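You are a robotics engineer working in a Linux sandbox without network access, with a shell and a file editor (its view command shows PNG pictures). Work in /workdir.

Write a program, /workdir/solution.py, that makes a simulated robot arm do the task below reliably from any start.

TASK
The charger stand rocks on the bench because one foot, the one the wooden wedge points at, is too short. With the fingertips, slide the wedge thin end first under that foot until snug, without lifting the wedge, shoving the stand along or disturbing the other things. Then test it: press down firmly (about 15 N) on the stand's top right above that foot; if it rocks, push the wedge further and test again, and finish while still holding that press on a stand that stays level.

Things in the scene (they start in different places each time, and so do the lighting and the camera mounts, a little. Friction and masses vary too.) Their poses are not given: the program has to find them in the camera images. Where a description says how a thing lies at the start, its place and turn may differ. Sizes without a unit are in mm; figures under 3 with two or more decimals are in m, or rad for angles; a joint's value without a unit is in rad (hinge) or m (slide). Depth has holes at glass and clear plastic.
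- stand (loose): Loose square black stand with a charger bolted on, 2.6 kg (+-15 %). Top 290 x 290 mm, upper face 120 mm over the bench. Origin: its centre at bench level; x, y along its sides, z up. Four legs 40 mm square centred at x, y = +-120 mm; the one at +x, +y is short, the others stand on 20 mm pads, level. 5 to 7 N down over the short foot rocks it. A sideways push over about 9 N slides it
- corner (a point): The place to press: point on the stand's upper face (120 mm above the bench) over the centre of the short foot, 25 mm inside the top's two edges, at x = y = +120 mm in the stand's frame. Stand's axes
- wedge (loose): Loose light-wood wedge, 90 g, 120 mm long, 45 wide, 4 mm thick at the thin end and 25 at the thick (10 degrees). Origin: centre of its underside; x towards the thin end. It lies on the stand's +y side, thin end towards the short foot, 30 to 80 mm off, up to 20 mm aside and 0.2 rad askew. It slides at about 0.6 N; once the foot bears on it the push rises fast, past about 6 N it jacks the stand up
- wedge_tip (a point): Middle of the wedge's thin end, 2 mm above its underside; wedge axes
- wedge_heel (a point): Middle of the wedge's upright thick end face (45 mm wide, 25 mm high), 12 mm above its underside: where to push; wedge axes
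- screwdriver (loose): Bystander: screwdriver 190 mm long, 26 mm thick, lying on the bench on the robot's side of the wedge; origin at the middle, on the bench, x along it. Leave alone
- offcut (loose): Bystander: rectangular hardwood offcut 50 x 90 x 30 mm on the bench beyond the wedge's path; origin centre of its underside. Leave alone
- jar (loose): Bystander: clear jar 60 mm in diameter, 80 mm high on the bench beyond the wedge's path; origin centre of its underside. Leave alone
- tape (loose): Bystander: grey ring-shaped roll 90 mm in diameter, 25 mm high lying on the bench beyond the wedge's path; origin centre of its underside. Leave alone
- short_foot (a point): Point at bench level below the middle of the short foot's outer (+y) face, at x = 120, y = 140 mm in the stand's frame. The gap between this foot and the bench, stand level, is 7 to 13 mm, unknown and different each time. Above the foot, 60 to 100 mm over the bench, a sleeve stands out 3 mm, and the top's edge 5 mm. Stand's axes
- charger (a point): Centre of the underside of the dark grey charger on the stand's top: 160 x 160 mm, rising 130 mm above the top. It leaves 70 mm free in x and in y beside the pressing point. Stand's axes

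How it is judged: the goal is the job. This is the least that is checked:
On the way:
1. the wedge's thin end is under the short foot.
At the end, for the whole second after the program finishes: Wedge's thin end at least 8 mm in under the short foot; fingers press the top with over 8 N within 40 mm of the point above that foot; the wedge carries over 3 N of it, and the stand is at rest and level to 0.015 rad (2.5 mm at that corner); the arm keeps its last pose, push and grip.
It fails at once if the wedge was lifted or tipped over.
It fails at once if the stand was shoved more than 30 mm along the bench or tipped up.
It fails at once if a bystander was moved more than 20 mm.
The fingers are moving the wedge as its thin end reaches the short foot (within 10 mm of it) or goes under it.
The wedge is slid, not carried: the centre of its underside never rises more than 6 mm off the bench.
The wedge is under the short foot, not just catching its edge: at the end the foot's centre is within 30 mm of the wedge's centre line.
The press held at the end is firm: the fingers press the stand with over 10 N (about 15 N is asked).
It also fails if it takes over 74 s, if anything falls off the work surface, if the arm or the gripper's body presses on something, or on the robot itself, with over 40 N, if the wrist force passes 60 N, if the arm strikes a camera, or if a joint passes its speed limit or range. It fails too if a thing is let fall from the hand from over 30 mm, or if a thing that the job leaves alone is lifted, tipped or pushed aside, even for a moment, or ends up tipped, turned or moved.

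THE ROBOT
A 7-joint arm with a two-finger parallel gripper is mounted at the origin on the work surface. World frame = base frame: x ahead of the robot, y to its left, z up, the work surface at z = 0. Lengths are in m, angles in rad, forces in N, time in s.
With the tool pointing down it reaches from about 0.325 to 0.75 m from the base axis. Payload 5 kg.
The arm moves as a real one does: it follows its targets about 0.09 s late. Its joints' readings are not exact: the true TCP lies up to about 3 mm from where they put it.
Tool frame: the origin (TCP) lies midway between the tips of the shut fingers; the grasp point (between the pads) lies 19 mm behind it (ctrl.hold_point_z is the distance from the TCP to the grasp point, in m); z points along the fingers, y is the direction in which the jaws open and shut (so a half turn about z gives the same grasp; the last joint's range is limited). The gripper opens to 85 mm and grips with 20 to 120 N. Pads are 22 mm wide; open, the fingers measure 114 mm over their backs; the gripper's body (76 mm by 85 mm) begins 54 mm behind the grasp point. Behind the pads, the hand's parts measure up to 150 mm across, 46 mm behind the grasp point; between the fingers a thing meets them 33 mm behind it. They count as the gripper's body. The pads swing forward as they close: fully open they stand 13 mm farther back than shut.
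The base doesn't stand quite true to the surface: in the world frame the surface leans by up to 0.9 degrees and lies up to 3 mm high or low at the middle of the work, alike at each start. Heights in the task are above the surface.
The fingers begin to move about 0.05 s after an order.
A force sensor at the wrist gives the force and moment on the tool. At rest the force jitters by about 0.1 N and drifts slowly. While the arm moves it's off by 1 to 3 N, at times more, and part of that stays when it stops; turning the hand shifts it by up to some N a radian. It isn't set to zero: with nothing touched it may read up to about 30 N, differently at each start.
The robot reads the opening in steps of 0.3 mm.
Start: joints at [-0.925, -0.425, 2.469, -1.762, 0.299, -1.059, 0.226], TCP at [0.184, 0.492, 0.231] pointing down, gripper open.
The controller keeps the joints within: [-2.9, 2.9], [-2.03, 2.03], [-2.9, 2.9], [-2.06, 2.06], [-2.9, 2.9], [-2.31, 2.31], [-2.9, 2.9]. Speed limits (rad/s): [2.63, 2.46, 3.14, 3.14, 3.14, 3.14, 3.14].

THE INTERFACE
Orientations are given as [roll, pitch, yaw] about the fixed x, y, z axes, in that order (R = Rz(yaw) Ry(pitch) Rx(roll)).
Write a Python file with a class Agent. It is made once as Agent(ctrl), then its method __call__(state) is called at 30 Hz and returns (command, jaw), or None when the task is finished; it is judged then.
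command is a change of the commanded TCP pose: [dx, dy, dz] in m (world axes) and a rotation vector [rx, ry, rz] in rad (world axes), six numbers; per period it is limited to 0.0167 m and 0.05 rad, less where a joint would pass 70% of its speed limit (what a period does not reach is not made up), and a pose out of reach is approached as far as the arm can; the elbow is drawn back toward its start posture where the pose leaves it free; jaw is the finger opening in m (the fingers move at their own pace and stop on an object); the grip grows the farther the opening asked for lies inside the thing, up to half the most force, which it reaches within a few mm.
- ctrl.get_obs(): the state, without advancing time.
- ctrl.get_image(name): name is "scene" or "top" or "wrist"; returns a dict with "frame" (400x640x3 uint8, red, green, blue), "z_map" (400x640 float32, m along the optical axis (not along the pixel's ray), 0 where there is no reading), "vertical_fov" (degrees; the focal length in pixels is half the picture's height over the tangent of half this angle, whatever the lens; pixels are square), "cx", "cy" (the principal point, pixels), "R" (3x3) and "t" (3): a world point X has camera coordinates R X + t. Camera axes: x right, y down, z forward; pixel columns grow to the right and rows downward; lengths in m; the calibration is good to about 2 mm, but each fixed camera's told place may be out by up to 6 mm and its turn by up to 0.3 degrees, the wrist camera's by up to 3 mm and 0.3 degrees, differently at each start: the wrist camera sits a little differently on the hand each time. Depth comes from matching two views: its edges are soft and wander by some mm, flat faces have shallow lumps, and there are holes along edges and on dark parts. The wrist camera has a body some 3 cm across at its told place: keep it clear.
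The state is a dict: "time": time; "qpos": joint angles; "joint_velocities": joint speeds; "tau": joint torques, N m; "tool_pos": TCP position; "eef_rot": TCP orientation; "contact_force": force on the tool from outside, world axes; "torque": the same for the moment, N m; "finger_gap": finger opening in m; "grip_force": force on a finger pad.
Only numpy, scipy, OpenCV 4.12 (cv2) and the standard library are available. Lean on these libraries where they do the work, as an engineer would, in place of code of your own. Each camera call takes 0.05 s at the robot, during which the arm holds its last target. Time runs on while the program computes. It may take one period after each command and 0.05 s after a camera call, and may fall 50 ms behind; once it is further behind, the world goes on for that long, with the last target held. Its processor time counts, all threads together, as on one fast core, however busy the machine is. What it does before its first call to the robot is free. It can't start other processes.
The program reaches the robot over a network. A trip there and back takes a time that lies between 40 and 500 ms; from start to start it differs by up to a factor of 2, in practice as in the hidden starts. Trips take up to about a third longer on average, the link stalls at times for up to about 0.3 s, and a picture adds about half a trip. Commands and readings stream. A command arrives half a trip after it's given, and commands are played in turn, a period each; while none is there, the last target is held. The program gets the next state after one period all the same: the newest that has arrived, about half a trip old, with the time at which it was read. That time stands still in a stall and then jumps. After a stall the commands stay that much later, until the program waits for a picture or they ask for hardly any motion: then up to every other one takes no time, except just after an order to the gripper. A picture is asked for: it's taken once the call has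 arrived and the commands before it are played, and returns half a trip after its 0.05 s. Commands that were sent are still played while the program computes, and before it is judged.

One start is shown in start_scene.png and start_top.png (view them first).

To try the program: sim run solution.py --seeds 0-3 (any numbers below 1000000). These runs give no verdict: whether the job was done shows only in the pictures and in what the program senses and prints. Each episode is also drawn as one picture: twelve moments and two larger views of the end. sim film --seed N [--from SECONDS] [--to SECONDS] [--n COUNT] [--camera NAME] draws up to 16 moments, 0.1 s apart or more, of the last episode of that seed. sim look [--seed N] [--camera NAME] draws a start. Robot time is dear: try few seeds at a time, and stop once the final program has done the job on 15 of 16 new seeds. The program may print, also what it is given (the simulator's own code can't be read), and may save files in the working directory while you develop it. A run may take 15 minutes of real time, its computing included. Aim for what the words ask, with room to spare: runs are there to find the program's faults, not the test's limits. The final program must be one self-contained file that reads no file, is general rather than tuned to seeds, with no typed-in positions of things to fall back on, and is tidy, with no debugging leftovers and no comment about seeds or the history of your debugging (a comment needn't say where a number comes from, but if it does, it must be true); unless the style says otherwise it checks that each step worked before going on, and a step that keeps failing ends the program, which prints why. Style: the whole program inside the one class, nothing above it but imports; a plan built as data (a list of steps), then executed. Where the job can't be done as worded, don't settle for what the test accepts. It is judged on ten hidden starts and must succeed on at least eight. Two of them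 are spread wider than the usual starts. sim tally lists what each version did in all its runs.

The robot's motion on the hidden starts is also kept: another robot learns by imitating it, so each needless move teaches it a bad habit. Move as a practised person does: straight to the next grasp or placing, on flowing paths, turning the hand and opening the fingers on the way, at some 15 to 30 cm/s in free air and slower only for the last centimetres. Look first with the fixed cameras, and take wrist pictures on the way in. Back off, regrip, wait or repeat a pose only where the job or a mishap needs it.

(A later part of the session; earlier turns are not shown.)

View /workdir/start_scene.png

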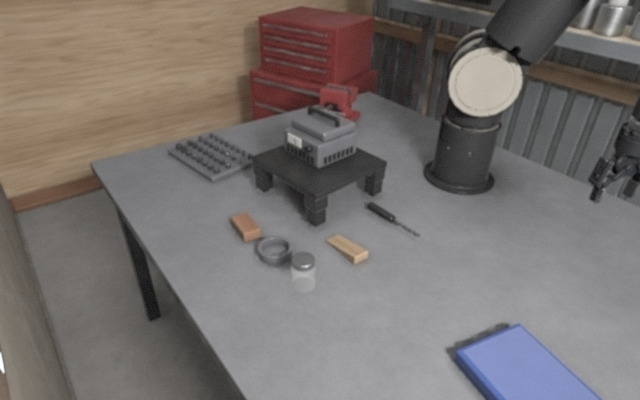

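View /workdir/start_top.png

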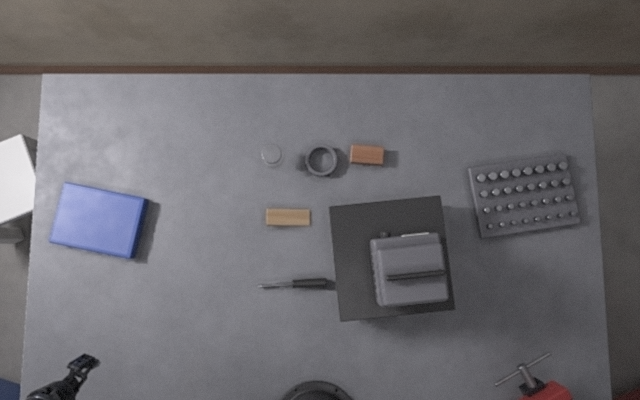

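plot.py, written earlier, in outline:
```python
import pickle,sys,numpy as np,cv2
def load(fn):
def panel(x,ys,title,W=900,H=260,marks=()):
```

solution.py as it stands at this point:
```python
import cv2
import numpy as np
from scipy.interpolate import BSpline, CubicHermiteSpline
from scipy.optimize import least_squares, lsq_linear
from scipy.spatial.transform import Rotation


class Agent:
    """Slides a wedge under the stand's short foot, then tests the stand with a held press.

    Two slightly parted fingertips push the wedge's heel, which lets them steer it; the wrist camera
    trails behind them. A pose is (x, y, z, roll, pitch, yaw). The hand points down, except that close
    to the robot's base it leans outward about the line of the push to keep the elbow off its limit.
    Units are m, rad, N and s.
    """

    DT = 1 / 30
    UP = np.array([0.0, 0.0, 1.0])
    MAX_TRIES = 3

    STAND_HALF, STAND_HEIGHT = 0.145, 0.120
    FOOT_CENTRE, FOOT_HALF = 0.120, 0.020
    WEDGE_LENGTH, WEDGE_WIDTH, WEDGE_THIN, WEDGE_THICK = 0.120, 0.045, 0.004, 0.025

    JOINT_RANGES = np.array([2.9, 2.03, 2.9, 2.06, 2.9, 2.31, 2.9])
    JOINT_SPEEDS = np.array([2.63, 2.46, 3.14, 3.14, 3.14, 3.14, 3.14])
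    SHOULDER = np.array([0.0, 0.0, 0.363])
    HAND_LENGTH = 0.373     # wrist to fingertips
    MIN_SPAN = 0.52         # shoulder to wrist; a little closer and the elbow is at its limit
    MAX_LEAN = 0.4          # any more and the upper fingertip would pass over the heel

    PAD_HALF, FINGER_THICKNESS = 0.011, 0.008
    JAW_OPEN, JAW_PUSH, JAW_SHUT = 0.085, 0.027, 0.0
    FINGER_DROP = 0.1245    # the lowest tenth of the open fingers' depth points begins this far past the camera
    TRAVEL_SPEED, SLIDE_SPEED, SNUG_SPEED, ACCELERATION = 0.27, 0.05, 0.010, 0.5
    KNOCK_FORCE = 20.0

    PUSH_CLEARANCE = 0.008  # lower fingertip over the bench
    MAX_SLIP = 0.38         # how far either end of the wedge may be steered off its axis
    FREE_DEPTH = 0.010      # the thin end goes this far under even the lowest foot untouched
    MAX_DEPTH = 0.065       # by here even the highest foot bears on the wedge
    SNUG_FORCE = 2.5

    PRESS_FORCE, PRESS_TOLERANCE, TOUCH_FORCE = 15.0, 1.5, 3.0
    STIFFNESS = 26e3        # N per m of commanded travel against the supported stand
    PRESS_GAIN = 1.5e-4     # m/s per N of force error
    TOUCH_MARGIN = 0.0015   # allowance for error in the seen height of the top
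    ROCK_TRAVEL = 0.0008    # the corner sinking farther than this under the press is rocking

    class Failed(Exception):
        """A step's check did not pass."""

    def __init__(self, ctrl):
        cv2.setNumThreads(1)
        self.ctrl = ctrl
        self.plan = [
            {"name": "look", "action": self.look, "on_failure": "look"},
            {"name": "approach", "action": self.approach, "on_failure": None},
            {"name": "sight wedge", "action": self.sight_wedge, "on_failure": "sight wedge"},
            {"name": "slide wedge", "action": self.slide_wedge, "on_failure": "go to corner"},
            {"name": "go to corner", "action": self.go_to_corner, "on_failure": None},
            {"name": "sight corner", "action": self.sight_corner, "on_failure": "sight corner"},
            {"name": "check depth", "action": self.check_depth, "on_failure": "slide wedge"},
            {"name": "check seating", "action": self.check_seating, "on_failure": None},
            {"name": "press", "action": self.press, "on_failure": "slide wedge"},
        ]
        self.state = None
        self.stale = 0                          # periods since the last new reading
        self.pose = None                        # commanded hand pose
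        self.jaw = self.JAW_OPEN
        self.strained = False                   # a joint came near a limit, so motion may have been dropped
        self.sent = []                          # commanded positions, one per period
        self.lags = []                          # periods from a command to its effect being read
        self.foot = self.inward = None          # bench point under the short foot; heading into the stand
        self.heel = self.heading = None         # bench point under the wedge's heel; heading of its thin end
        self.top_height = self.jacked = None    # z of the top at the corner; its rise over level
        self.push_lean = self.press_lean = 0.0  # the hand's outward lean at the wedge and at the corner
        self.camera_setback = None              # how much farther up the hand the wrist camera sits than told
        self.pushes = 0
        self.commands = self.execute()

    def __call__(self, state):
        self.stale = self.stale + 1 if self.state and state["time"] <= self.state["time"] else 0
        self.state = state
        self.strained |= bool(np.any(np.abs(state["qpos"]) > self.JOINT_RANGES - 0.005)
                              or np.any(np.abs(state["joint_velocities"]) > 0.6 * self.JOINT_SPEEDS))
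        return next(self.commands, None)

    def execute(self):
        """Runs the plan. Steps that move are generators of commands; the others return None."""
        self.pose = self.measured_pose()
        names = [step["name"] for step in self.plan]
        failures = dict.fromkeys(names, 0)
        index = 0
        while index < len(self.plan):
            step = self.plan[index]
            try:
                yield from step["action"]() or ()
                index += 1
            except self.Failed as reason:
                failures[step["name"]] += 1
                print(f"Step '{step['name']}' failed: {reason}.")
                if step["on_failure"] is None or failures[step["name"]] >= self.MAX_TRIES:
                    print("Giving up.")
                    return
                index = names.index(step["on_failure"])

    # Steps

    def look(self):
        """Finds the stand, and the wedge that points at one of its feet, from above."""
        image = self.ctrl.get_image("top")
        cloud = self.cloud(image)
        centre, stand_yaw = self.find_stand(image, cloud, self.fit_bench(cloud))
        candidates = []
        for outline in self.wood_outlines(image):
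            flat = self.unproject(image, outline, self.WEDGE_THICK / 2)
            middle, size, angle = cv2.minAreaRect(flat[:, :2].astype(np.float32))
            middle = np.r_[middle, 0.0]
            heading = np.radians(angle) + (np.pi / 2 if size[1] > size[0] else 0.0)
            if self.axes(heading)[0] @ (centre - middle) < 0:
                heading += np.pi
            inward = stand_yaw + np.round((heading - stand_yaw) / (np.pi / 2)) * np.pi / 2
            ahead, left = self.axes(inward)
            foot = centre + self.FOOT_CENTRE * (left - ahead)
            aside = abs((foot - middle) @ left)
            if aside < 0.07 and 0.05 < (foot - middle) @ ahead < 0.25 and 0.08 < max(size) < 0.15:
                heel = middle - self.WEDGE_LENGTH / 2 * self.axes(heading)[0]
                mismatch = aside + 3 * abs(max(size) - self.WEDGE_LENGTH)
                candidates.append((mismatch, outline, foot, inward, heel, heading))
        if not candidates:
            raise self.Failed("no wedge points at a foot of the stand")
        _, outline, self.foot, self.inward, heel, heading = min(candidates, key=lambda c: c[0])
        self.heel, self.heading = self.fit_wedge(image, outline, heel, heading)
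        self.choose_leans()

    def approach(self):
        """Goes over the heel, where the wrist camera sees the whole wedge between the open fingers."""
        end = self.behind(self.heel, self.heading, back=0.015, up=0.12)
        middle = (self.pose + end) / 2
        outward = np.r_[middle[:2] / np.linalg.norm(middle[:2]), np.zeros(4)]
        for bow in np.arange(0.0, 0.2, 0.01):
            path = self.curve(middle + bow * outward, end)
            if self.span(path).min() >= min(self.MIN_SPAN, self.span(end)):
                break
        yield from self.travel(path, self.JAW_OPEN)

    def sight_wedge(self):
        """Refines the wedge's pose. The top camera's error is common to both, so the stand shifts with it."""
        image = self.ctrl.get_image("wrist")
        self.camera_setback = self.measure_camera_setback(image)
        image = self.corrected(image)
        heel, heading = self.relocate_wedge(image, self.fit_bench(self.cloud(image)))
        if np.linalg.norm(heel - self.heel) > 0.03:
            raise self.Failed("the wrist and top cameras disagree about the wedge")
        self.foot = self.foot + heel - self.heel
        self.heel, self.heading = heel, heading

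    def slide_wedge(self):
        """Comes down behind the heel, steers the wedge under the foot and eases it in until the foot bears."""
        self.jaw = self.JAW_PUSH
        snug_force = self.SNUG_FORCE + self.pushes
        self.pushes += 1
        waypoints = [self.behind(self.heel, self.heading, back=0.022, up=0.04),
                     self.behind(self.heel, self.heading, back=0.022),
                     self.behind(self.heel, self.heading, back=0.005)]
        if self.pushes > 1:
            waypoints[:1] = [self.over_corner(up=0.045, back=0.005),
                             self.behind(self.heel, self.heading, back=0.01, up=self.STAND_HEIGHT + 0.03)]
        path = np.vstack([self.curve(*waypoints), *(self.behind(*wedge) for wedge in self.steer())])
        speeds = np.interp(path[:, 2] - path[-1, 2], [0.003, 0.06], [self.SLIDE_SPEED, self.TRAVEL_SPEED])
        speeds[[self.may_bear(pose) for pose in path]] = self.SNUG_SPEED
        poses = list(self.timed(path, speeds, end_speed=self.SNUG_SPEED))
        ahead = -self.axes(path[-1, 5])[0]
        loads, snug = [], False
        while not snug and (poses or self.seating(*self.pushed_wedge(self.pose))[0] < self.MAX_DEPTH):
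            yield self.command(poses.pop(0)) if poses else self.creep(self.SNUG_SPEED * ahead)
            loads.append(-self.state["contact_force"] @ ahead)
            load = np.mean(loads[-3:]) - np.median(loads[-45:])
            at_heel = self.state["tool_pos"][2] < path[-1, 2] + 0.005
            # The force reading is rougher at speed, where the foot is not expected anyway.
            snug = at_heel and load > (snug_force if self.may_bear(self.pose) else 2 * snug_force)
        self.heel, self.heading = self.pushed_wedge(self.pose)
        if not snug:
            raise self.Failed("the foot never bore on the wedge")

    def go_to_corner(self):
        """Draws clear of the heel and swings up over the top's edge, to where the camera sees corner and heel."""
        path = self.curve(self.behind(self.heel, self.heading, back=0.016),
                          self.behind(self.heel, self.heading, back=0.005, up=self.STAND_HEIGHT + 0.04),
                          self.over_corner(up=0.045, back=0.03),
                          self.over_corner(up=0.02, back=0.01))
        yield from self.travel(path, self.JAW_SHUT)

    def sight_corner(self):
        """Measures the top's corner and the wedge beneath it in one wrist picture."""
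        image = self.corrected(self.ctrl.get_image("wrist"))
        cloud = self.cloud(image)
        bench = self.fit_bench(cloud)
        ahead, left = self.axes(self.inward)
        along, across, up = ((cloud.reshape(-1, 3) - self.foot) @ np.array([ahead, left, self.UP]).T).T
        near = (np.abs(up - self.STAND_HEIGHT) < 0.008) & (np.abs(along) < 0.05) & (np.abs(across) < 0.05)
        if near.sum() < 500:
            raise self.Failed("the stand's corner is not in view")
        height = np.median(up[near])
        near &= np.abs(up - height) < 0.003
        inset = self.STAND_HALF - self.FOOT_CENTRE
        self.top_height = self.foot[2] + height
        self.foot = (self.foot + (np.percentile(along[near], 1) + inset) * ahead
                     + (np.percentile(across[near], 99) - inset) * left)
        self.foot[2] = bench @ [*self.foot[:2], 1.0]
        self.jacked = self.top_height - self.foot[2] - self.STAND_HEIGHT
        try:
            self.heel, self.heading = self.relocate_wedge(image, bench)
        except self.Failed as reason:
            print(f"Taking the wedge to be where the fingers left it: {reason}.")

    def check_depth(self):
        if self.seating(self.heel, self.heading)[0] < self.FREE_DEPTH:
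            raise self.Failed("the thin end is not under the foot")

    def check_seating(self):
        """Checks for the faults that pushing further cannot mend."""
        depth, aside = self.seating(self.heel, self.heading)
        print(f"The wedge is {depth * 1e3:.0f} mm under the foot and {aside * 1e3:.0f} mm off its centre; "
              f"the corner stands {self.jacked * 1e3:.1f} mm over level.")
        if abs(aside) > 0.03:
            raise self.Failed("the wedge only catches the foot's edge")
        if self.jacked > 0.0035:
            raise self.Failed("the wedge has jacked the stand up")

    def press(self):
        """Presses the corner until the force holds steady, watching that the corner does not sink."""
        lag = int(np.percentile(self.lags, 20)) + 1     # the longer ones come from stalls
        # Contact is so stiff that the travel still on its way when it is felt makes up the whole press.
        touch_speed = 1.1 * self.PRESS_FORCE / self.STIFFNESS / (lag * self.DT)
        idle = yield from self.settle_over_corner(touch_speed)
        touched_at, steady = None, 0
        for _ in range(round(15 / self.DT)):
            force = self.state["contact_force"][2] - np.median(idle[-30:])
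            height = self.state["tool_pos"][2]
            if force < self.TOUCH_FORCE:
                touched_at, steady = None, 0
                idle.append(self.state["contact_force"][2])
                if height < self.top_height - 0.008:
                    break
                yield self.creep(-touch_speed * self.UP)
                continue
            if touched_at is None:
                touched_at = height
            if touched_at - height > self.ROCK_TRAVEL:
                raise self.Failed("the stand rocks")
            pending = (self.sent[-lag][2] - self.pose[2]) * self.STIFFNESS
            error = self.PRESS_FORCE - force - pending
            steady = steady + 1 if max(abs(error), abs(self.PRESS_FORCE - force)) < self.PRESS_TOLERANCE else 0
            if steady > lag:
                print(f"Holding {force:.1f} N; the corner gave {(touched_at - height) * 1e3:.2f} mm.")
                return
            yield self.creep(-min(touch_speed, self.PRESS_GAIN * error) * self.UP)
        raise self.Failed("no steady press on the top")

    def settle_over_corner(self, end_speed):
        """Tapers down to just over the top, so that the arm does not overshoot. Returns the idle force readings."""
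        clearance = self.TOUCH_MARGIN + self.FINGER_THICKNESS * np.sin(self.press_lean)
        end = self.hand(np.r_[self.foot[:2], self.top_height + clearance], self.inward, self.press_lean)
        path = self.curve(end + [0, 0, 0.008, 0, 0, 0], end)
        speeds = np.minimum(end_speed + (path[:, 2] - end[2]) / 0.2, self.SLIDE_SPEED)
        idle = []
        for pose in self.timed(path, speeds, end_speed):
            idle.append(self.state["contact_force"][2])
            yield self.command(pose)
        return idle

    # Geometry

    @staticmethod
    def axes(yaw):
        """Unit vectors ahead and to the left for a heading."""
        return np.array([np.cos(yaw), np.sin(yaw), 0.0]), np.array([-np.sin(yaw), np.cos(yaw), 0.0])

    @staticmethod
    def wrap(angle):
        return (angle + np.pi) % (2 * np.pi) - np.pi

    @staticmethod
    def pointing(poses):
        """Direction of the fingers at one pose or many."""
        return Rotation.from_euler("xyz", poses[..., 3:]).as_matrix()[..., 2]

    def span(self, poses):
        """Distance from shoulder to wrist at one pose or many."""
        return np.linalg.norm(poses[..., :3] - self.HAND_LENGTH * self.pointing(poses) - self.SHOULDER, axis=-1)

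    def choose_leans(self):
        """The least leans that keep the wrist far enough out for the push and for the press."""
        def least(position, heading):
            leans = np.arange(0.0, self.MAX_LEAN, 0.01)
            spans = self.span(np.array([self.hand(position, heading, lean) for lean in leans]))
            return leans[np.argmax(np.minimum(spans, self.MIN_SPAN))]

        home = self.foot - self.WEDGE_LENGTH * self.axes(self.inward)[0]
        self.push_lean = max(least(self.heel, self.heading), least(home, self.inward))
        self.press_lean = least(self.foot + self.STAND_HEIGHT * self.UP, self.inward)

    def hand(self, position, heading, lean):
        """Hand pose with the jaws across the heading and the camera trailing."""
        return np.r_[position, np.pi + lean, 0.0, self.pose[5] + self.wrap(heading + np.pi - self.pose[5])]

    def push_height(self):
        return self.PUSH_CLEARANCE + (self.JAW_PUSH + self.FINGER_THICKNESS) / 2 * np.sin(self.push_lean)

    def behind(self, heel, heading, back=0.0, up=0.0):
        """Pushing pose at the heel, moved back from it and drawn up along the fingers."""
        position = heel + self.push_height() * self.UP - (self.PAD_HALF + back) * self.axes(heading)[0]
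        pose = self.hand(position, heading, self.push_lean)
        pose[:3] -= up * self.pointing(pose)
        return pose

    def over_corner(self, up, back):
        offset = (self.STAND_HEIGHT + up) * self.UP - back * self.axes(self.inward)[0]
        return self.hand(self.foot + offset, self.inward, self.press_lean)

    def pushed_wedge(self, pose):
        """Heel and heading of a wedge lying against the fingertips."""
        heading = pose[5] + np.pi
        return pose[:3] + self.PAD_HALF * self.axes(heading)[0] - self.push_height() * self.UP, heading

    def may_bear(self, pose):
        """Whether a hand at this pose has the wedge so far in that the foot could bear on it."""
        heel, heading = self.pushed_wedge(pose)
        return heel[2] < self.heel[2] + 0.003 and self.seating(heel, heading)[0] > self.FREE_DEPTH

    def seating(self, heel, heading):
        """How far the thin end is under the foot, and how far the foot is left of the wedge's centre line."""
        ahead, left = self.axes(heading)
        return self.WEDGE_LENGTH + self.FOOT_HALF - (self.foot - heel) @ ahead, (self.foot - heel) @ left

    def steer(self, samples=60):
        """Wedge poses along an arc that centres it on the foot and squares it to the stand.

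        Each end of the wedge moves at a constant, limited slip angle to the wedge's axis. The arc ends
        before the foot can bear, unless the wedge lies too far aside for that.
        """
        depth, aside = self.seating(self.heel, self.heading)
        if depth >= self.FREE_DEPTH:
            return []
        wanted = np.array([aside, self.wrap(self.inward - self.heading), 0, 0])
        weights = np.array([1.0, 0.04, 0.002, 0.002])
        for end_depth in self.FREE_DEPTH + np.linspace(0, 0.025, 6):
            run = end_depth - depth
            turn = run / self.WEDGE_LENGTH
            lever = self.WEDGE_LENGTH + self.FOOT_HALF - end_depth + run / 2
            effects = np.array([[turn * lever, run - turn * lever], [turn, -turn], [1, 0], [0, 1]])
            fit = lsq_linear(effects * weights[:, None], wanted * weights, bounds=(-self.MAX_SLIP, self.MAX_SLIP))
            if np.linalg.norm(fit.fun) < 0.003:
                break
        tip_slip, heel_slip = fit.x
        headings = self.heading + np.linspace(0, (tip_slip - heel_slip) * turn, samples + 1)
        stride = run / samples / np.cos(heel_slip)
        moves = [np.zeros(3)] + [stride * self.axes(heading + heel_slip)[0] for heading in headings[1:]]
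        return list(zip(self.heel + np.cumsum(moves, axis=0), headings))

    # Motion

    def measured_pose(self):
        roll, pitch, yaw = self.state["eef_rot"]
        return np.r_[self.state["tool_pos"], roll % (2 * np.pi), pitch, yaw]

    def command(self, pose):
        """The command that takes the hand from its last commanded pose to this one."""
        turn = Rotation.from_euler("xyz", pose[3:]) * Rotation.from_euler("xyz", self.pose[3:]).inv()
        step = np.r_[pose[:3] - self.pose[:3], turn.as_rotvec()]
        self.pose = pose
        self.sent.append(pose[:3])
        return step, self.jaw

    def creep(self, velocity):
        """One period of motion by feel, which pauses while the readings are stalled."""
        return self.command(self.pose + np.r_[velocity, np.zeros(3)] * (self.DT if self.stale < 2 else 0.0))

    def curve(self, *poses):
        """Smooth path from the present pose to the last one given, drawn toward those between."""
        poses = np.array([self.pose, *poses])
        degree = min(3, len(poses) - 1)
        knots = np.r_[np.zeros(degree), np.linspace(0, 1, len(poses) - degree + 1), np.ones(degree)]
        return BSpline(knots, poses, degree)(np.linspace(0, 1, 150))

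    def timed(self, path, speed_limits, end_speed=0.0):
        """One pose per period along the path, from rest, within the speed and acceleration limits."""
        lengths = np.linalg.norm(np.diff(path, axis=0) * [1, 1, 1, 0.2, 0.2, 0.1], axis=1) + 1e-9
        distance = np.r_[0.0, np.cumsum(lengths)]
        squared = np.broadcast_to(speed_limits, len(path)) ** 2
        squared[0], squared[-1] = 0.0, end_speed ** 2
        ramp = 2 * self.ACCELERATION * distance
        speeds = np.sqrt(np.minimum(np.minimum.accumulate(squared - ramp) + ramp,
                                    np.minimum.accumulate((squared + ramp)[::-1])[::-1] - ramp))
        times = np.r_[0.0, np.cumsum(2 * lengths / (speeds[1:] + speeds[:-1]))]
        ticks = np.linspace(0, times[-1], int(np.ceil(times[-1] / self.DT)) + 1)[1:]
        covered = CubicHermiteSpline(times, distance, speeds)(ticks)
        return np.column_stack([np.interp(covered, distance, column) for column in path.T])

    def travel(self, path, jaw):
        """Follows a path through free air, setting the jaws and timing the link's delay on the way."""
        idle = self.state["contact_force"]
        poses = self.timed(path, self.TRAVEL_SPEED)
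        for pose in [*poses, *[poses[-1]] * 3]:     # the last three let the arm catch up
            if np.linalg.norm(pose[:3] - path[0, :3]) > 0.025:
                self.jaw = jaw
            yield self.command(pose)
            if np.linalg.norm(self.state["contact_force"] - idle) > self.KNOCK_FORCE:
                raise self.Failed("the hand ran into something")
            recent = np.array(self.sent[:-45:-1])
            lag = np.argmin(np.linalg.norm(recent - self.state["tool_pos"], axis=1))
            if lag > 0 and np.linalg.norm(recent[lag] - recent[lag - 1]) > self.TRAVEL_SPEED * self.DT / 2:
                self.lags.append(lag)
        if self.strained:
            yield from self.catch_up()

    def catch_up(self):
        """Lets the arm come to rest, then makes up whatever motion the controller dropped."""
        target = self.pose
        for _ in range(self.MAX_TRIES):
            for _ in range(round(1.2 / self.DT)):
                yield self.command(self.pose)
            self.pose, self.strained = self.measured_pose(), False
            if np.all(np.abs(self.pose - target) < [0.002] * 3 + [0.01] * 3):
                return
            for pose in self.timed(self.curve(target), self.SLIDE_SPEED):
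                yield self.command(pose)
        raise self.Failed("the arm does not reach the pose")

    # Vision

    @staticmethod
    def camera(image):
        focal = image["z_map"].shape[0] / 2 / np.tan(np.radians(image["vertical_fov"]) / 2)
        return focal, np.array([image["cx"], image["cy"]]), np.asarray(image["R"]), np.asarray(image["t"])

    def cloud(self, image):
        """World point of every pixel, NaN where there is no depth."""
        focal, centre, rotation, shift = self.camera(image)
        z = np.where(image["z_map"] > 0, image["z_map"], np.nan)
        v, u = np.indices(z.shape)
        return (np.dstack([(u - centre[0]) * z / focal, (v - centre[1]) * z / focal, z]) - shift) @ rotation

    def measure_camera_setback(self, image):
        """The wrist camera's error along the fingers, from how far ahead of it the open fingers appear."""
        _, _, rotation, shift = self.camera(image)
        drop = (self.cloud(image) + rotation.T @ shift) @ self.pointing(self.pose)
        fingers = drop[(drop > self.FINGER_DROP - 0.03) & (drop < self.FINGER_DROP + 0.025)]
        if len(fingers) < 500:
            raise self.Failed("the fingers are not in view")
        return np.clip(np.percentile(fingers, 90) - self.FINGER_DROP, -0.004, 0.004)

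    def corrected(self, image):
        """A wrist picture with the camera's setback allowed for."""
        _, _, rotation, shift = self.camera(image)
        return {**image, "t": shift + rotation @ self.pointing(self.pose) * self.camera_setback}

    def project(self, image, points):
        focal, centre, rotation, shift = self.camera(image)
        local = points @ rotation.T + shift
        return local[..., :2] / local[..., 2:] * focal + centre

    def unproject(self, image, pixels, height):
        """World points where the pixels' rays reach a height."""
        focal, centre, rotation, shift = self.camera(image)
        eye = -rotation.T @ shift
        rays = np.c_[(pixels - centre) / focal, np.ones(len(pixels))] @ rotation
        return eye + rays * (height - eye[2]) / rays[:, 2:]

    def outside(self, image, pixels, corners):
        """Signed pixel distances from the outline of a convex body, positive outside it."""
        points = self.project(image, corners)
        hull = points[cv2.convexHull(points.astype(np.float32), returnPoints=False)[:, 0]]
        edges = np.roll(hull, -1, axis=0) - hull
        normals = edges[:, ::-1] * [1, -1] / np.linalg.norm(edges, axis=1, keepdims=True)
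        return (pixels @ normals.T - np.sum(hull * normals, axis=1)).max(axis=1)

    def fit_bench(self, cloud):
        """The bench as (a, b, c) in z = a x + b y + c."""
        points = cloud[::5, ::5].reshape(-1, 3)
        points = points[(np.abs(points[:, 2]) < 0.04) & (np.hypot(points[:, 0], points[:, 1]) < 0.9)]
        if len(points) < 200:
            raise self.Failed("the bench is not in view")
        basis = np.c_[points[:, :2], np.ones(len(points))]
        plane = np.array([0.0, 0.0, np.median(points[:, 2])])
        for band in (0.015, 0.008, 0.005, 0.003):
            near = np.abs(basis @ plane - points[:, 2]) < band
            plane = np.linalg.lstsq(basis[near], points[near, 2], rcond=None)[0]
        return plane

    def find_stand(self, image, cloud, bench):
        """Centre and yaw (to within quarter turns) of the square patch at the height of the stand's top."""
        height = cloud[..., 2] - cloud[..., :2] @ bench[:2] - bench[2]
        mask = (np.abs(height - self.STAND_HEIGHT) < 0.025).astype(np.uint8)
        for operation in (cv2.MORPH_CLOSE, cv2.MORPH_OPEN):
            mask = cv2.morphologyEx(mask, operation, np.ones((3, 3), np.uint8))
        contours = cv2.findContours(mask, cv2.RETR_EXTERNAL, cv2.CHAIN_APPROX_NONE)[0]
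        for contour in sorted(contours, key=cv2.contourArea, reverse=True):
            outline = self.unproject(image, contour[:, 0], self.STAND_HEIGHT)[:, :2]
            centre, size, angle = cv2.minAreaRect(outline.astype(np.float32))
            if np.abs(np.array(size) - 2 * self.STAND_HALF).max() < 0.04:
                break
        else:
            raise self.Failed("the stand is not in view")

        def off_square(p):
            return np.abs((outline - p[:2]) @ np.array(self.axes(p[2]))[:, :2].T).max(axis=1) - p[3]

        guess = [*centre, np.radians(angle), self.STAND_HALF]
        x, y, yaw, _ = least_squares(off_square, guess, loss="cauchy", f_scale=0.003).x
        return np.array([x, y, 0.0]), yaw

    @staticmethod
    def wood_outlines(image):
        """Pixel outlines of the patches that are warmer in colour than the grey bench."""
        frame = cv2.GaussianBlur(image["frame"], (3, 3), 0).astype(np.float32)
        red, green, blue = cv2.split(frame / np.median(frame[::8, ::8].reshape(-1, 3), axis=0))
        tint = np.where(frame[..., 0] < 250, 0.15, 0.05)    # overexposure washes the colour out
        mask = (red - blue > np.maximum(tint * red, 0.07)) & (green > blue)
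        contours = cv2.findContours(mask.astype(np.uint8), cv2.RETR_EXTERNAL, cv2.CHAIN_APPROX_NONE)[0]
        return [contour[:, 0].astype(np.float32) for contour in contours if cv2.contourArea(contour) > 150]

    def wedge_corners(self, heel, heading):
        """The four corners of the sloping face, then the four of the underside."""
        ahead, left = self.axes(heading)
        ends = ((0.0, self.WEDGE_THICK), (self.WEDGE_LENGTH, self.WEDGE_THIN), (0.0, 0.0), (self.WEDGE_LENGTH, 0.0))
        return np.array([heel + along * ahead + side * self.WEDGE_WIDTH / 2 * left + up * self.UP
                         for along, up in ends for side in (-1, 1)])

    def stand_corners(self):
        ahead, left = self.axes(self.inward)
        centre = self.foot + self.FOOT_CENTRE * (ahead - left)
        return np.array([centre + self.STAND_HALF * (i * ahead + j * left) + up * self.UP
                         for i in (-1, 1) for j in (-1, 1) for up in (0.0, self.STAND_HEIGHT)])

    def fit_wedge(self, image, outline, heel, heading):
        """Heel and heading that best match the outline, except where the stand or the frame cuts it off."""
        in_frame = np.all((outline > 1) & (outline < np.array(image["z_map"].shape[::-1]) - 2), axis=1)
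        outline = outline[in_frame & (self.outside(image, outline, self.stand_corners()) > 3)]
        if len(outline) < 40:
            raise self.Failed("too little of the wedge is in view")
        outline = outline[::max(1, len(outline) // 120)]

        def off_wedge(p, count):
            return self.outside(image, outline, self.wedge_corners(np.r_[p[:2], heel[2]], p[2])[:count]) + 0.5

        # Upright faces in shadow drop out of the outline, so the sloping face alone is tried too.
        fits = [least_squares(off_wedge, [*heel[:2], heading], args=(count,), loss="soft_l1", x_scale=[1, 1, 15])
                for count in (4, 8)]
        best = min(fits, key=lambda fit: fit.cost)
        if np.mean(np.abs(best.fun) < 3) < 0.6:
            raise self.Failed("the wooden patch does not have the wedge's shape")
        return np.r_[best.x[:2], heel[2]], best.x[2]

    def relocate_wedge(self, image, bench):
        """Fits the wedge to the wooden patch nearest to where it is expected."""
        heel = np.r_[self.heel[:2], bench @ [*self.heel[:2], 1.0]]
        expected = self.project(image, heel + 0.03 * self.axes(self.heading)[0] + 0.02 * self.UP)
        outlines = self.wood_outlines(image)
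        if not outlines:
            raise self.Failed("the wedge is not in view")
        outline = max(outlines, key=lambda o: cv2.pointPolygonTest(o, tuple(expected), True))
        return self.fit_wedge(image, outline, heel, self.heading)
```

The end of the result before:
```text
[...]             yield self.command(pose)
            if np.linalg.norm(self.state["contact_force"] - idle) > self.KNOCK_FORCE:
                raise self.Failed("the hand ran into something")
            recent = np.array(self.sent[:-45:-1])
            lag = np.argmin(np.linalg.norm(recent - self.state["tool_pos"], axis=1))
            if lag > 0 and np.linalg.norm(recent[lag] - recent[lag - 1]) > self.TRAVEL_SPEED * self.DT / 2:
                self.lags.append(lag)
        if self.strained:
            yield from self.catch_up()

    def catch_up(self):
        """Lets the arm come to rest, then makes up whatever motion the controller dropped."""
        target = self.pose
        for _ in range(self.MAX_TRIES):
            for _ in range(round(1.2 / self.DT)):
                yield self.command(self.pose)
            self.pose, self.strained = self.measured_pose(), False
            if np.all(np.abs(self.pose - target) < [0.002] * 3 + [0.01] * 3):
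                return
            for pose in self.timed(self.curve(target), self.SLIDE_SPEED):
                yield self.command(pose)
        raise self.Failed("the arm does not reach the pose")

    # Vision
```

```bash
cd /workdir; sed -i 's/# the last three let the arm catch up/# the last three let the arm arrive/' solution.py; md5sum solution.py; sim run solution.py --seeds 244,208,249,202 || for n in 244 208 249 202; do sim run solution.py --seeds $n; done
```

```text
e1b42bd185f5d4ec22801d70bce73cd9  solution.py
seed 244: ran (14.83 s)
  peaks (forces smoothed over 0.04 s; joint_speed as a share of its limit): {'wrist_N': 25.21, 'joint_speed': 0.29}
  printed:
    The wedge is 27 mm under the foot and -3 mm off its centre; the corner stands -0.2 mm over level.
    Holding 15.8 N; the corner gave 0.11 mm.
seed 208: ran (17.32 s)
  peaks (forces smoothed over 0.04 s; joint_speed as a share of its limit): {'wrist_N': 16.55, 'joint_speed': 0.29}
  printed:
    The wedge is 50 mm under the foot and -1 mm off its centre; the corner stands -0.5 mm over level.
    Holding 14.4 N; the corner gave 0.12 mm.
seed 249: ran (15.2 s)
  peaks (forces smoothed over 0.04 s; joint_speed as a share of its limit): {'wrist_N': 18.62, 'joint_speed': 0.28}
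  printed:
    The wedge is 48 mm under the foot and -2 mm off its centre; the corner stands -0.3 mm over level.
    Holding 15.9 N; the corner gave 0.10 mm.
seed 202: ran (13.36 s)
  peaks (forces smoothed over 0.04 s; joint_speed as a share of its limit): {'wrist_N': 28.06, 'joint_speed': 0.3}
  printed:
    The wedge is 28 mm under the foot and -1 mm off its centre; the corner stands 0.3 mm over level.
    Holding 16.0 N; the corner gave 0.12 mm.
seed 202 drawn, picture: /workdir/pics/film_30_202.png
seed 208 drawn, picture: /workdir/pics/film_30_208.png
seed 244 drawn, picture: /workdir/pics/film_30_244.png
seed 249 drawn, picture: /workdir/pics/film_30_249.png
4 run
```

View /workdir/pics/film_30_202.png

```bash
cd /workdir; sim run solution.py --seeds 300-303
```

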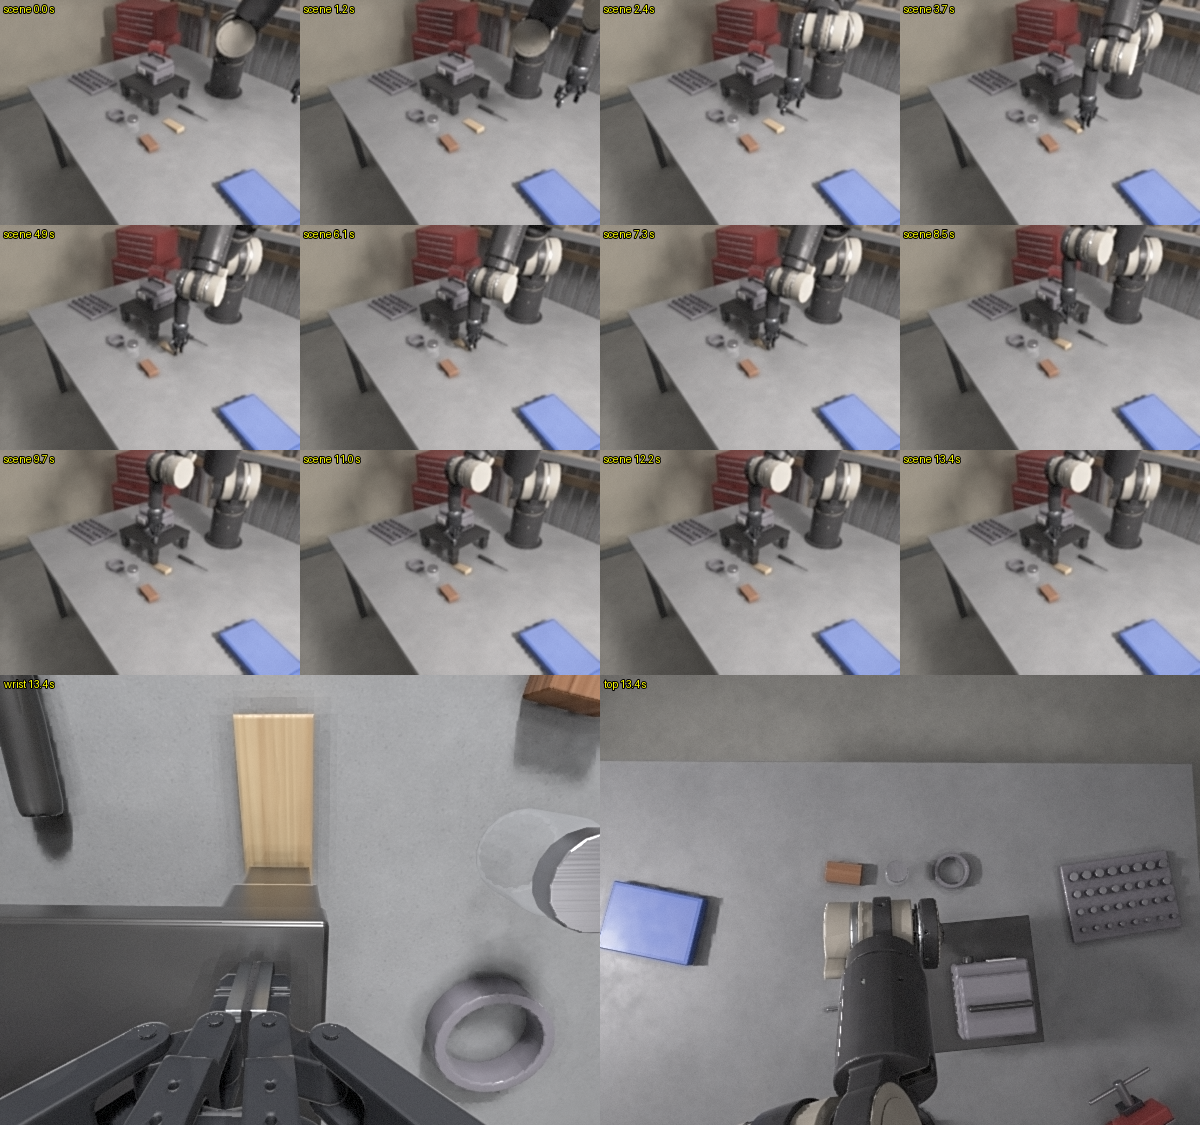

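```text
seed 300: ran (17.22 s)
  peaks (forces smoothed over 0.04 s; joint_speed as a share of its limit): {'wrist_N': 16.29, 'joint_speed': 0.28}
  printed:
    The wedge is 45 mm under the foot and -3 mm off its centre; the corner stands -0.0 mm over level.
    Holding 14.5 N; the corner gave 0.15 mm.
seed 301: ran (15.64 s)
  peaks (forces smoothed over 0.04 s; joint_speed as a share of its limit): {'wrist_N': 20.05, 'joint_speed': 0.29}
  printed:
    The wedge is 48 mm under the foot and -1 mm off its centre; the corner stands 0.2 mm over level.
    Holding 16.3 N; the corner gave 0.13 mm.
seed 302: ran (14.54 s)
  peaks (forces smoothed over 0.04 s; joint_speed as a share of its limit): {'wrist_N': 15.54, 'joint_speed': 0.29}
  printed:
    The wedge is 25 mm under the foot and -3 mm off its centre; the corner stands 0.2 mm over level.
    Holding 14.2 N; the corner gave 0.11 mm.
seed 303: ran (16.59 s)
  peaks (forces smoothed over 0.04 s; joint_speed as a share of its limit): {'wrist_N': 21.4, 'joint_speed': 0.28}
  printed:
    The wedge is 46 mm under the foot and 0 mm off its centre; the corner stands -0.2 mm over level.
    Holding 15.8 N; the corner gave 0.15 mm.
seed 300 drawn, picture: /workdir/pics/film_34_300.png
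seed 301 drawn, picture: /workdir/pics/film_34_301.png
seed 302 drawn, picture: /workdir/pics/film_34_302.png
seed 303 drawn, picture: /workdir/pics/film_34_303.png
4 run
```

```bash
cd /workdir; python3 - <<'E'
from plot import *
import glob
R=[]
for f in sorted(glob.glob('old/r_*'))[2:]:
    o=load(f);i=np.flatnonzero(o['ph']=='press')
    if not len(i) or f[-13:-4] in('214836126','214974004','215013184'):continue
    F=o['contact_force'][:,2]-np.median(o['contact_force'][i[5:25],2]);k=i[0]+np.argmax(F[i[0]:]>1.5);off=np.median((o['cmd'][:,2]-o['tool_pos'][:,2])[:1])
    zc=o['tool_pos'][k,2]+.00003;pk=F[k:k+20].max();d=zc-.00015-o['cmd'][k:k+20,2].min();r=np.hypot(*o['tool_pos'][k,:2]);R.append((r,pk/d/1e3,pk))
R=np.array(sorted(R));print(R.round(2));print(np.polyfit(np.log(R[:,0]/.6),np.log(R[:,1]),1))
E
```

```text
[[ 0.51 97.62 25.6 ]
 [ 0.51 29.9  24.16]
 [ 0.53 29.96 19.73]
 [ 0.56 28.13 19.72]
 [ 0.58 24.11 22.32]
 [ 0.6  22.09 20.91]
 [ 0.61 20.76 16.98]
 [ 0.61 20.32 16.86]
 [ 0.65 16.75 14.  ]
 [ 0.68 14.56 12.62]]
[-4.21717205  3.11763835]
```

```bash
cd /workdir; python3 - <<'E'
s=open('solution.py').read()
def rep(a,b):
    global s
    assert s.count(a)==1,a
    s=s.replace(a,b)
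rep("""    STIFFNESS = 26e3        # N per m of commanded travel against the supported stand
    PRESS_GAIN = 1.5e-4     # m/s per N of force error
""","""    SHOULDER_STIFFNESS = 9e3    # N m/rad; over the reach squared it gives the press per m of commanded travel
    PRESS_RESPONSE = 0.25   # time constant of the force correction
""".replace("SHOULDER_STIFFNESS = 9e3    #","ARM_STIFFNESS = 9e3     #"))
rep("""        # Contact is so stiff""","""        stiffness = self.ARM_STIFFNESS / np.sum(self.foot[:2] ** 2)
        # Contact is so stiff""")
rep("self.PRESS_FORCE / self.STIFFNESS","self.PRESS_FORCE / stiffness")
rep("* self.STIFFNESS","* stiffness")
rep("self.PRESS_GAIN * error","error / stiffness / self.PRESS_RESPONSE")
open('solution.py','w').write(s)
E
awk 'length>120' solution.py; md5sum solution.py; sim run solution.py --seeds 212,222,207,215
```

```text
89430f1cafa59511d473a264456879f6  solution.py
seed 212: ran (13.91 s)
  peaks (forces smoothed over 0.04 s; joint_speed as a share of its limit): {'wrist_N': 19.62, 'joint_speed': 0.29}
  printed:
    The wedge is 24 mm under the foot and -2 mm off its centre; the corner stands 0.4 mm over level.
    Holding 16.1 N; the corner gave 0.15 mm.
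seed 222: ran (17.4 s)
  peaks (forces smoothed over 0.04 s; joint_speed as a share of its limit): {'wrist_N': 17.19, 'joint_speed': 0.28}
  printed:
    The wedge is 50 mm under the foot and -1 mm off its centre; the corner stands -0.8 mm over level.
    Holding 15.2 N; the corner gave 0.13 mm.
seed 207: ran (15.92 s)
  peaks (forces smoothed over 0.04 s; joint_speed as a share of its limit): {'wrist_N': 17.85, 'joint_speed': 0.27}
  printed:
    The wedge is 47 mm under the foot and -0 mm off its centre; the corner stands -0.4 mm over level.
    Holding 15.5 N; the corner gave 0.12 mm.
seed 215: ran (13.62 s)
  peaks (forces smoothed over 0.04 s; joint_speed as a share of its limit): {'wrist_N': 18.87, 'joint_speed': 0.3}
  printed:
    The wedge is 35 mm under the foot and -0 mm off its centre; the corner stands 0.8 mm over level.
    Holding 16.0 N; the corner gave 0.08 mm.
seed 207 drawn, picture: /workdir/pics/film_38_207.png
seed 212 drawn, picture: /workdir/pics/film_38_212.png
seed 215 drawn, picture: /workdir/pics/film_38_215.png
seed 222 drawn, picture: /workdir/pics/film_38_222.png
4 run
```

```bash
cd /workdir; sim run solution.py --seeds 400-403 | grep -v drawn; sim run solution.py --seeds 404-407 | grep -v drawn
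```

```text
seed 400: ran (14.01 s)
  peaks (forces smoothed over 0.04 s; joint_speed as a share of its limit): {'wrist_N': 18.29, 'joint_speed': 0.28}
  printed:
    The wedge is 30 mm under the foot and 0 mm off its centre; the corner stands -0.0 mm over level.
    Holding 15.5 N; the corner gave 0.14 mm.
seed 401: ran (17.02 s)
  peaks (forces smoothed over 0.04 s; joint_speed as a share of its limit): {'wrist_N': 16.9, 'joint_speed': 0.27}
  printed:
    The wedge is 49 mm under the foot and -0 mm off its centre; the corner stands 0.3 mm over level.
    Holding 14.9 N; the corner gave 0.15 mm.
seed 402: ran (14.67 s)
  peaks (forces smoothed over 0.04 s; joint_speed as a share of its limit): {'wrist_N': 16.87, 'joint_speed': 0.27}
  printed:
    The wedge is 47 mm under the foot and 1 mm off its centre; the corner stands 0.4 mm over level.
    Holding 14.7 N; the corner gave 0.12 mm.
seed 403: ran (15.83 s)
  peaks (forces smoothed over 0.04 s; joint_speed as a share of its limit): {'wrist_N': 19.83, 'joint_speed': 0.28}
  printed:
    The wedge is 38 mm under the foot and -2 mm off its centre; the corner stands 0.4 mm over level.
    Holding 16.3 N; the corner gave 0.14 mm.
4 run
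seed 404: ran (13.86 s)
  peaks (forces smoothed over 0.04 s; joint_speed as a share of its limit): {'wrist_N': 18.59, 'joint_speed': 0.29}
  printed:
    The wedge is 32 mm under the foot and -1 mm off its centre; the corner stands 0.3 mm over level.
    Holding 14.3 N; the corner gave 0.10 mm.
seed 405: ran (14.54 s)
  peaks (forces smoothed over 0.04 s; joint_speed as a share of its limit): {'wrist_N': 18.51, 'joint_speed': 0.28}
  printed:
    The wedge is 39 mm under the foot and -1 mm off its centre; the corner stands 0.2 mm over level.
    Holding 16.2 N; the corner gave 0.14 mm.
seed 406: ran (17.88 s)
  peaks (forces smoothed over 0.04 s; joint_speed as a share of its limit): {'wrist_N': 19.74, 'joint_speed': 0.3}
  printed:
    The wedge is 52 mm under the foot and -4 mm off its centre; the corner stands 0.2 mm over level.
    Holding 15.1 N; the corner gave 0.12 mm.
seed 407: ran (14.63 s)
  peaks (forces smoothed over 0.04 s; joint_speed as a share of its limit): {'wrist_N': 18.0, 'joint_speed': 0.28}
  printed:
    The wedge is 20 mm under the foot and -1 mm off its centre; the corner stands 0.5 mm over level.
    Holding 15.8 N; the corner gave 0.14 mm.
4 run
```

```bash
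cd /workdir; sim run solution.py --seeds 408-411 | grep -v drawn; python3 - <<'E'
import cv2,glob,numpy as np
S=[212,222,207,215]+list(range(400,412));T=[]
for s in S:
    im=cv2.imread(sorted(glob.glob('pics/film_*_%d.png'%s))[-1]);a=im[:225,:300];b=im[450:675,900:];w=cv2.resize(im[675:,:600],(300,225))
    T.append(np.hstack([a,b,w]))
for k in (0,1): cv2.imwrite('m%d.png'%k,np.vstack([np.hstack(T[8*k+i:8*k+i+2]) for i in range(0,8,2)]))
E
sim tally; md5sum solution.py
```

View /workdir/m0.png

View /workdir/m1.png

```text
seed 408: ran (14.82 s)
  peaks (forces smoothed over 0.04 s; joint_speed as a share of its limit): {'wrist_N': 18.53, 'joint_speed': 0.29}
  printed:
    The wedge is 34 mm under the foot and -0 mm off its centre; the corner stands 0.0 mm over level.
    Holding 16.1 N; the corner gave 0.13 mm.
seed 409: ran (13.87 s)
  peaks (forces smoothed over 0.04 s; joint_speed as a share of its limit): {'wrist_N': 19.68, 'joint_speed': 0.3}
  printed:
    The wedge is 25 mm under the foot and -3 mm off its centre; the corner stands -0.3 mm over level.
    Holding 16.3 N; the corner gave 0.14 mm.
seed 410: ran (13.92 s)
  peaks (forces smoothed over 0.04 s; joint_speed as a share of its limit): {'wrist_N': 17.29, 'joint_speed': 0.28}
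  printed:
    The wedge is 32 mm under the foot and -2 mm off its centre; the corner stands -0.5 mm over level.
    Holding 14.9 N; the corner gave 0.15 mm.
seed 411: ran (16.39 s)
  peaks (forces smoothed over 0.04 s; joint_speed as a share of its limit): {'wrist_N': 20.78, 'joint_speed': 0.29}
  printed:
    The wedge is 48 mm under the foot and 1 mm off its centre; the corner stands 0.0 mm over level.
    Holding 15.8 N; the corner gave 0.12 mm.
4 run
versions 1-1: 6 runs
version 2, dev.py: 2 runs, on seeds 0-1; peak wrist force 38 N, highest fall 0 mm, largest shift of a thing to be left alone 3 mm
version 3, dev.py: 4 runs, on seeds 2-5; peak wrist force 22 N, highest fall 0 mm, largest shift of a thing to be left alone 2 mm
version 4, dev.py: 1 runs, on seeds 2; peak wrist force 22 N, highest fall 0 mm, largest shift of a thing to be left alone 2 mm
version 5, dev.py: 1 runs, on seeds 6; peak wrist force 18 N, highest fall 0 mm, largest shift of a thing to be left alone 2 mm
version 6, dev.py: 4 runs, on seeds 6-9; peak wrist force 21 N, highest fall 0 mm, largest shift of a thing to be left alone 2 mm
version 7, dev.py: 1 runs, on seeds 7; peak wrist force 21 N, highest fall 0 mm, largest shift of a thing to be left alone 1 mm
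version 8, solution.py: 4 runs, on seeds 100-103; peak wrist force 17 N, highest fall 0 mm, largest shift of a thing to be left alone 2 mm
version 9, dev.py: 1 runs, on seeds 103; peak wrist force 1 N, highest fall 0 mm, largest shift of a thing to be left alone 0 mm
version 10, dev.py: 1 runs, on seeds 103; peak wrist force 24 N, highest fall 0 mm, largest shift of a thing to be left alone 3 mm
version 11, dev.py: 1 runs, on seeds 103; peak wrist force 26 N, highest fall 0 mm, largest shift of a thing to be left alone 2 mm
version 12, solution.py: 8 runs, on seeds 202,208,244,249,300-303; peak wrist force 28 N, highest fall 0 mm, largest shift of a thing to be left alone 2 mm
version 13, solution.py as it stands: 16 runs, on seeds 207,212,215,222,400-411; peak wrist force 21 N, highest fall 0 mm, largest shift of a thing to be left alone 2 mm
89430f1cafa59511d473a264456879f6  solution.py
```

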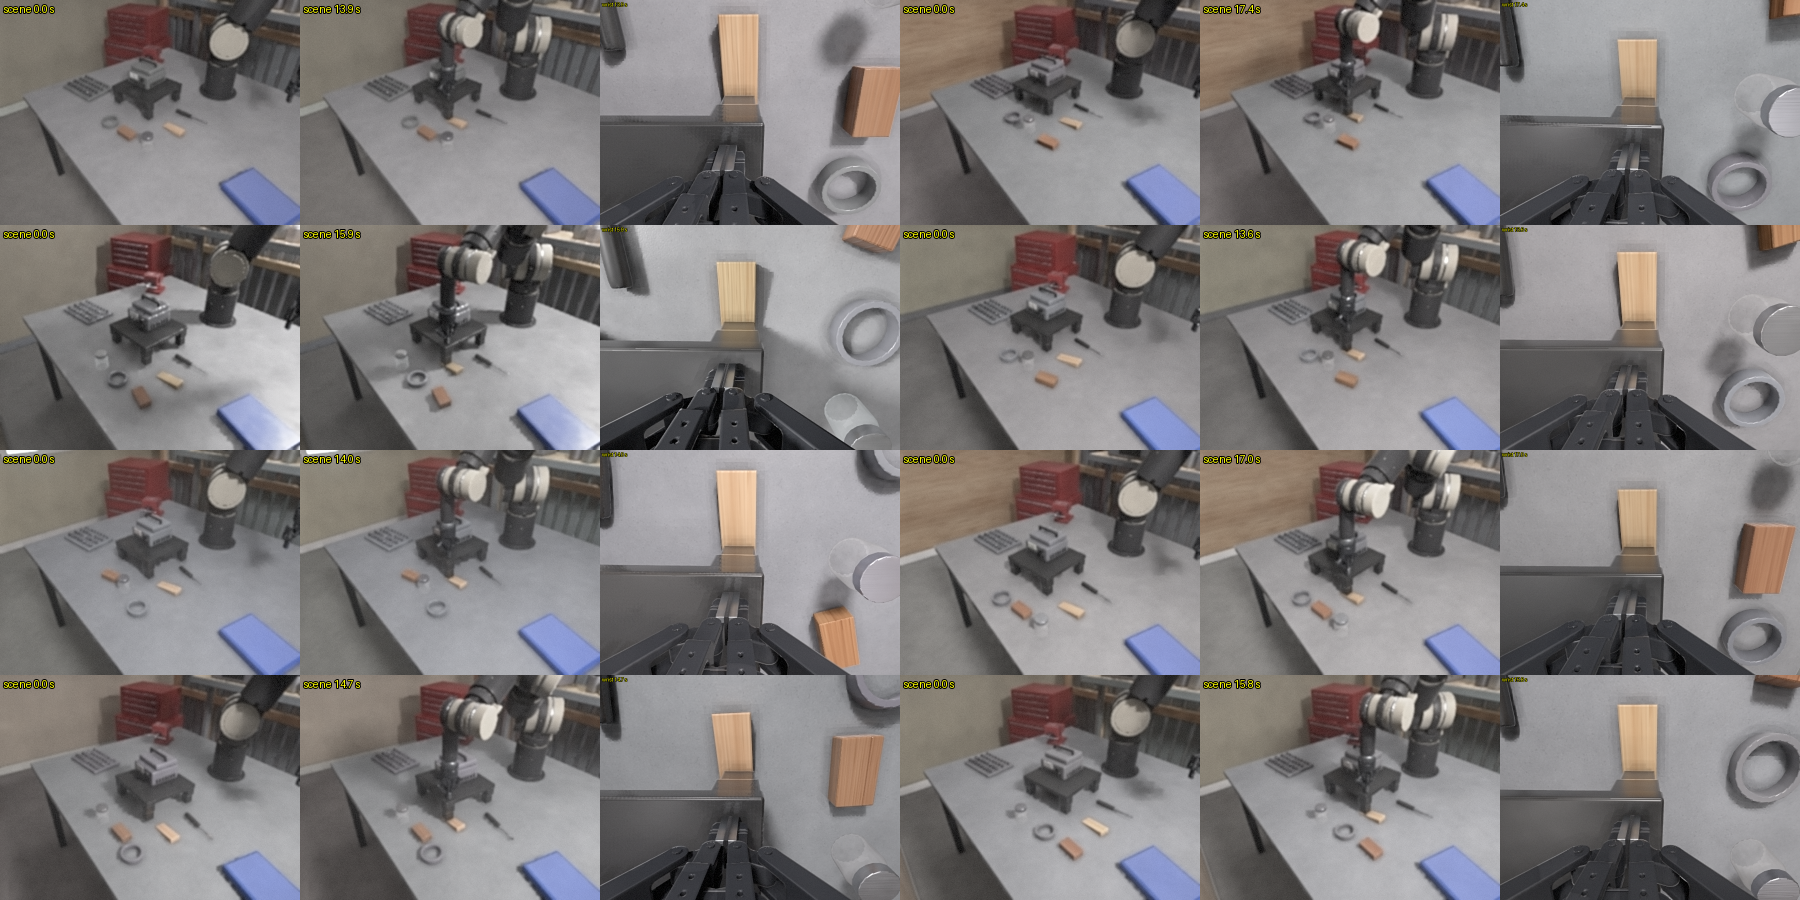

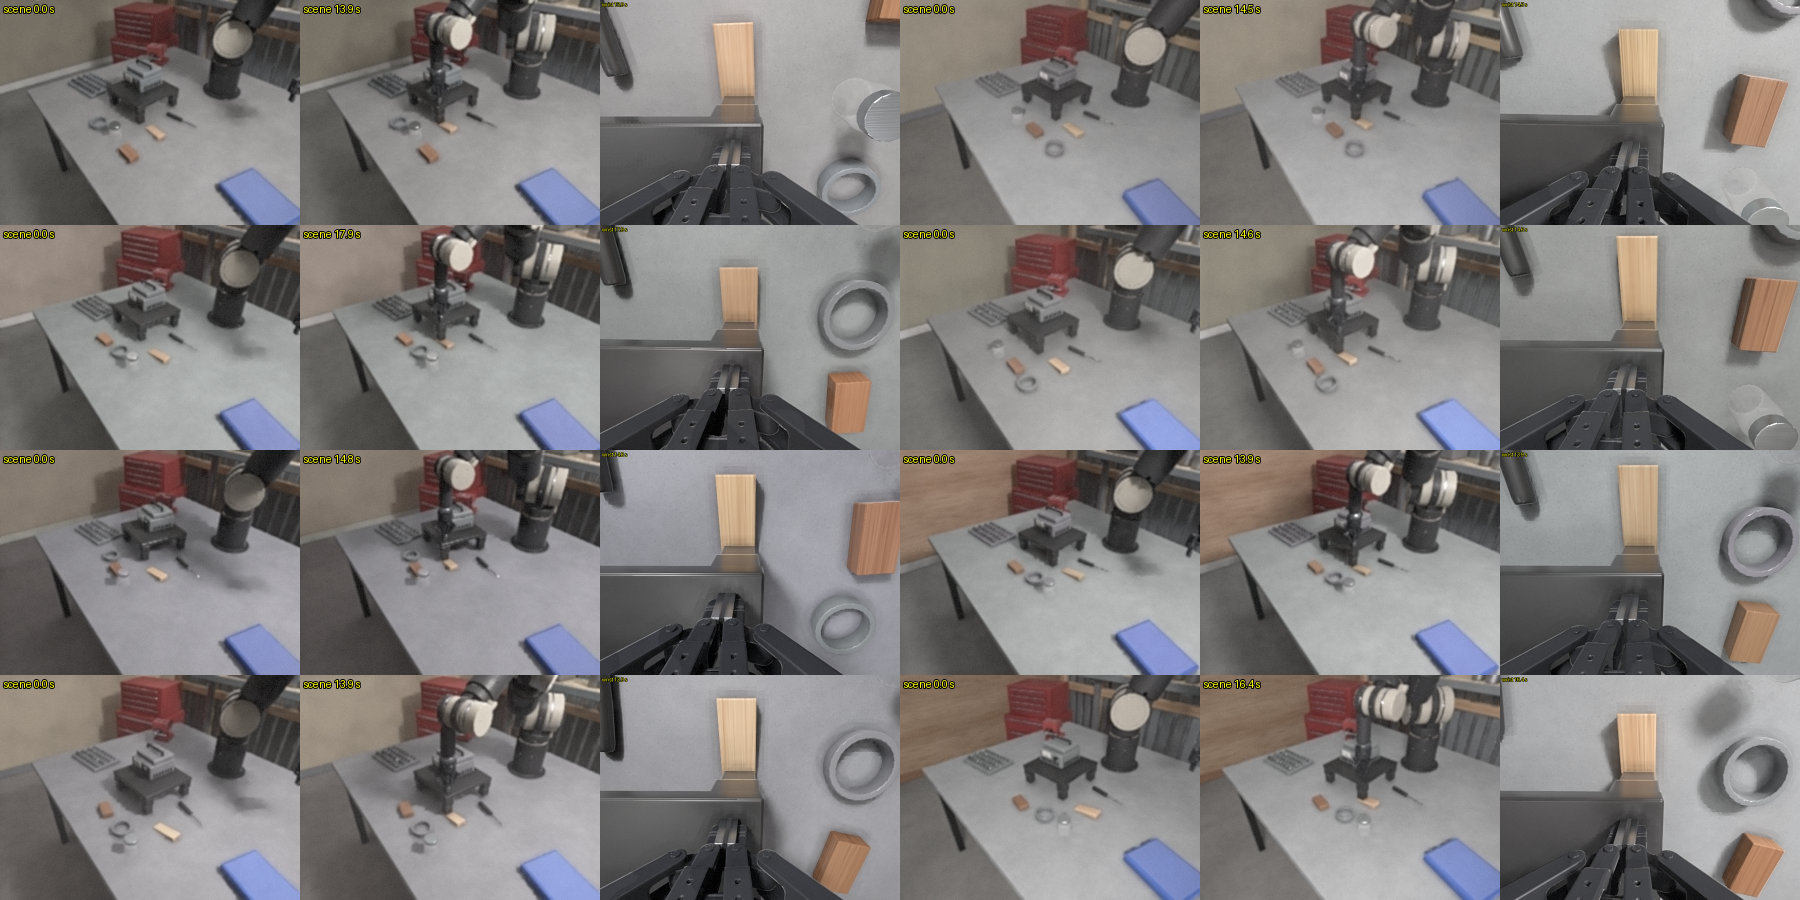

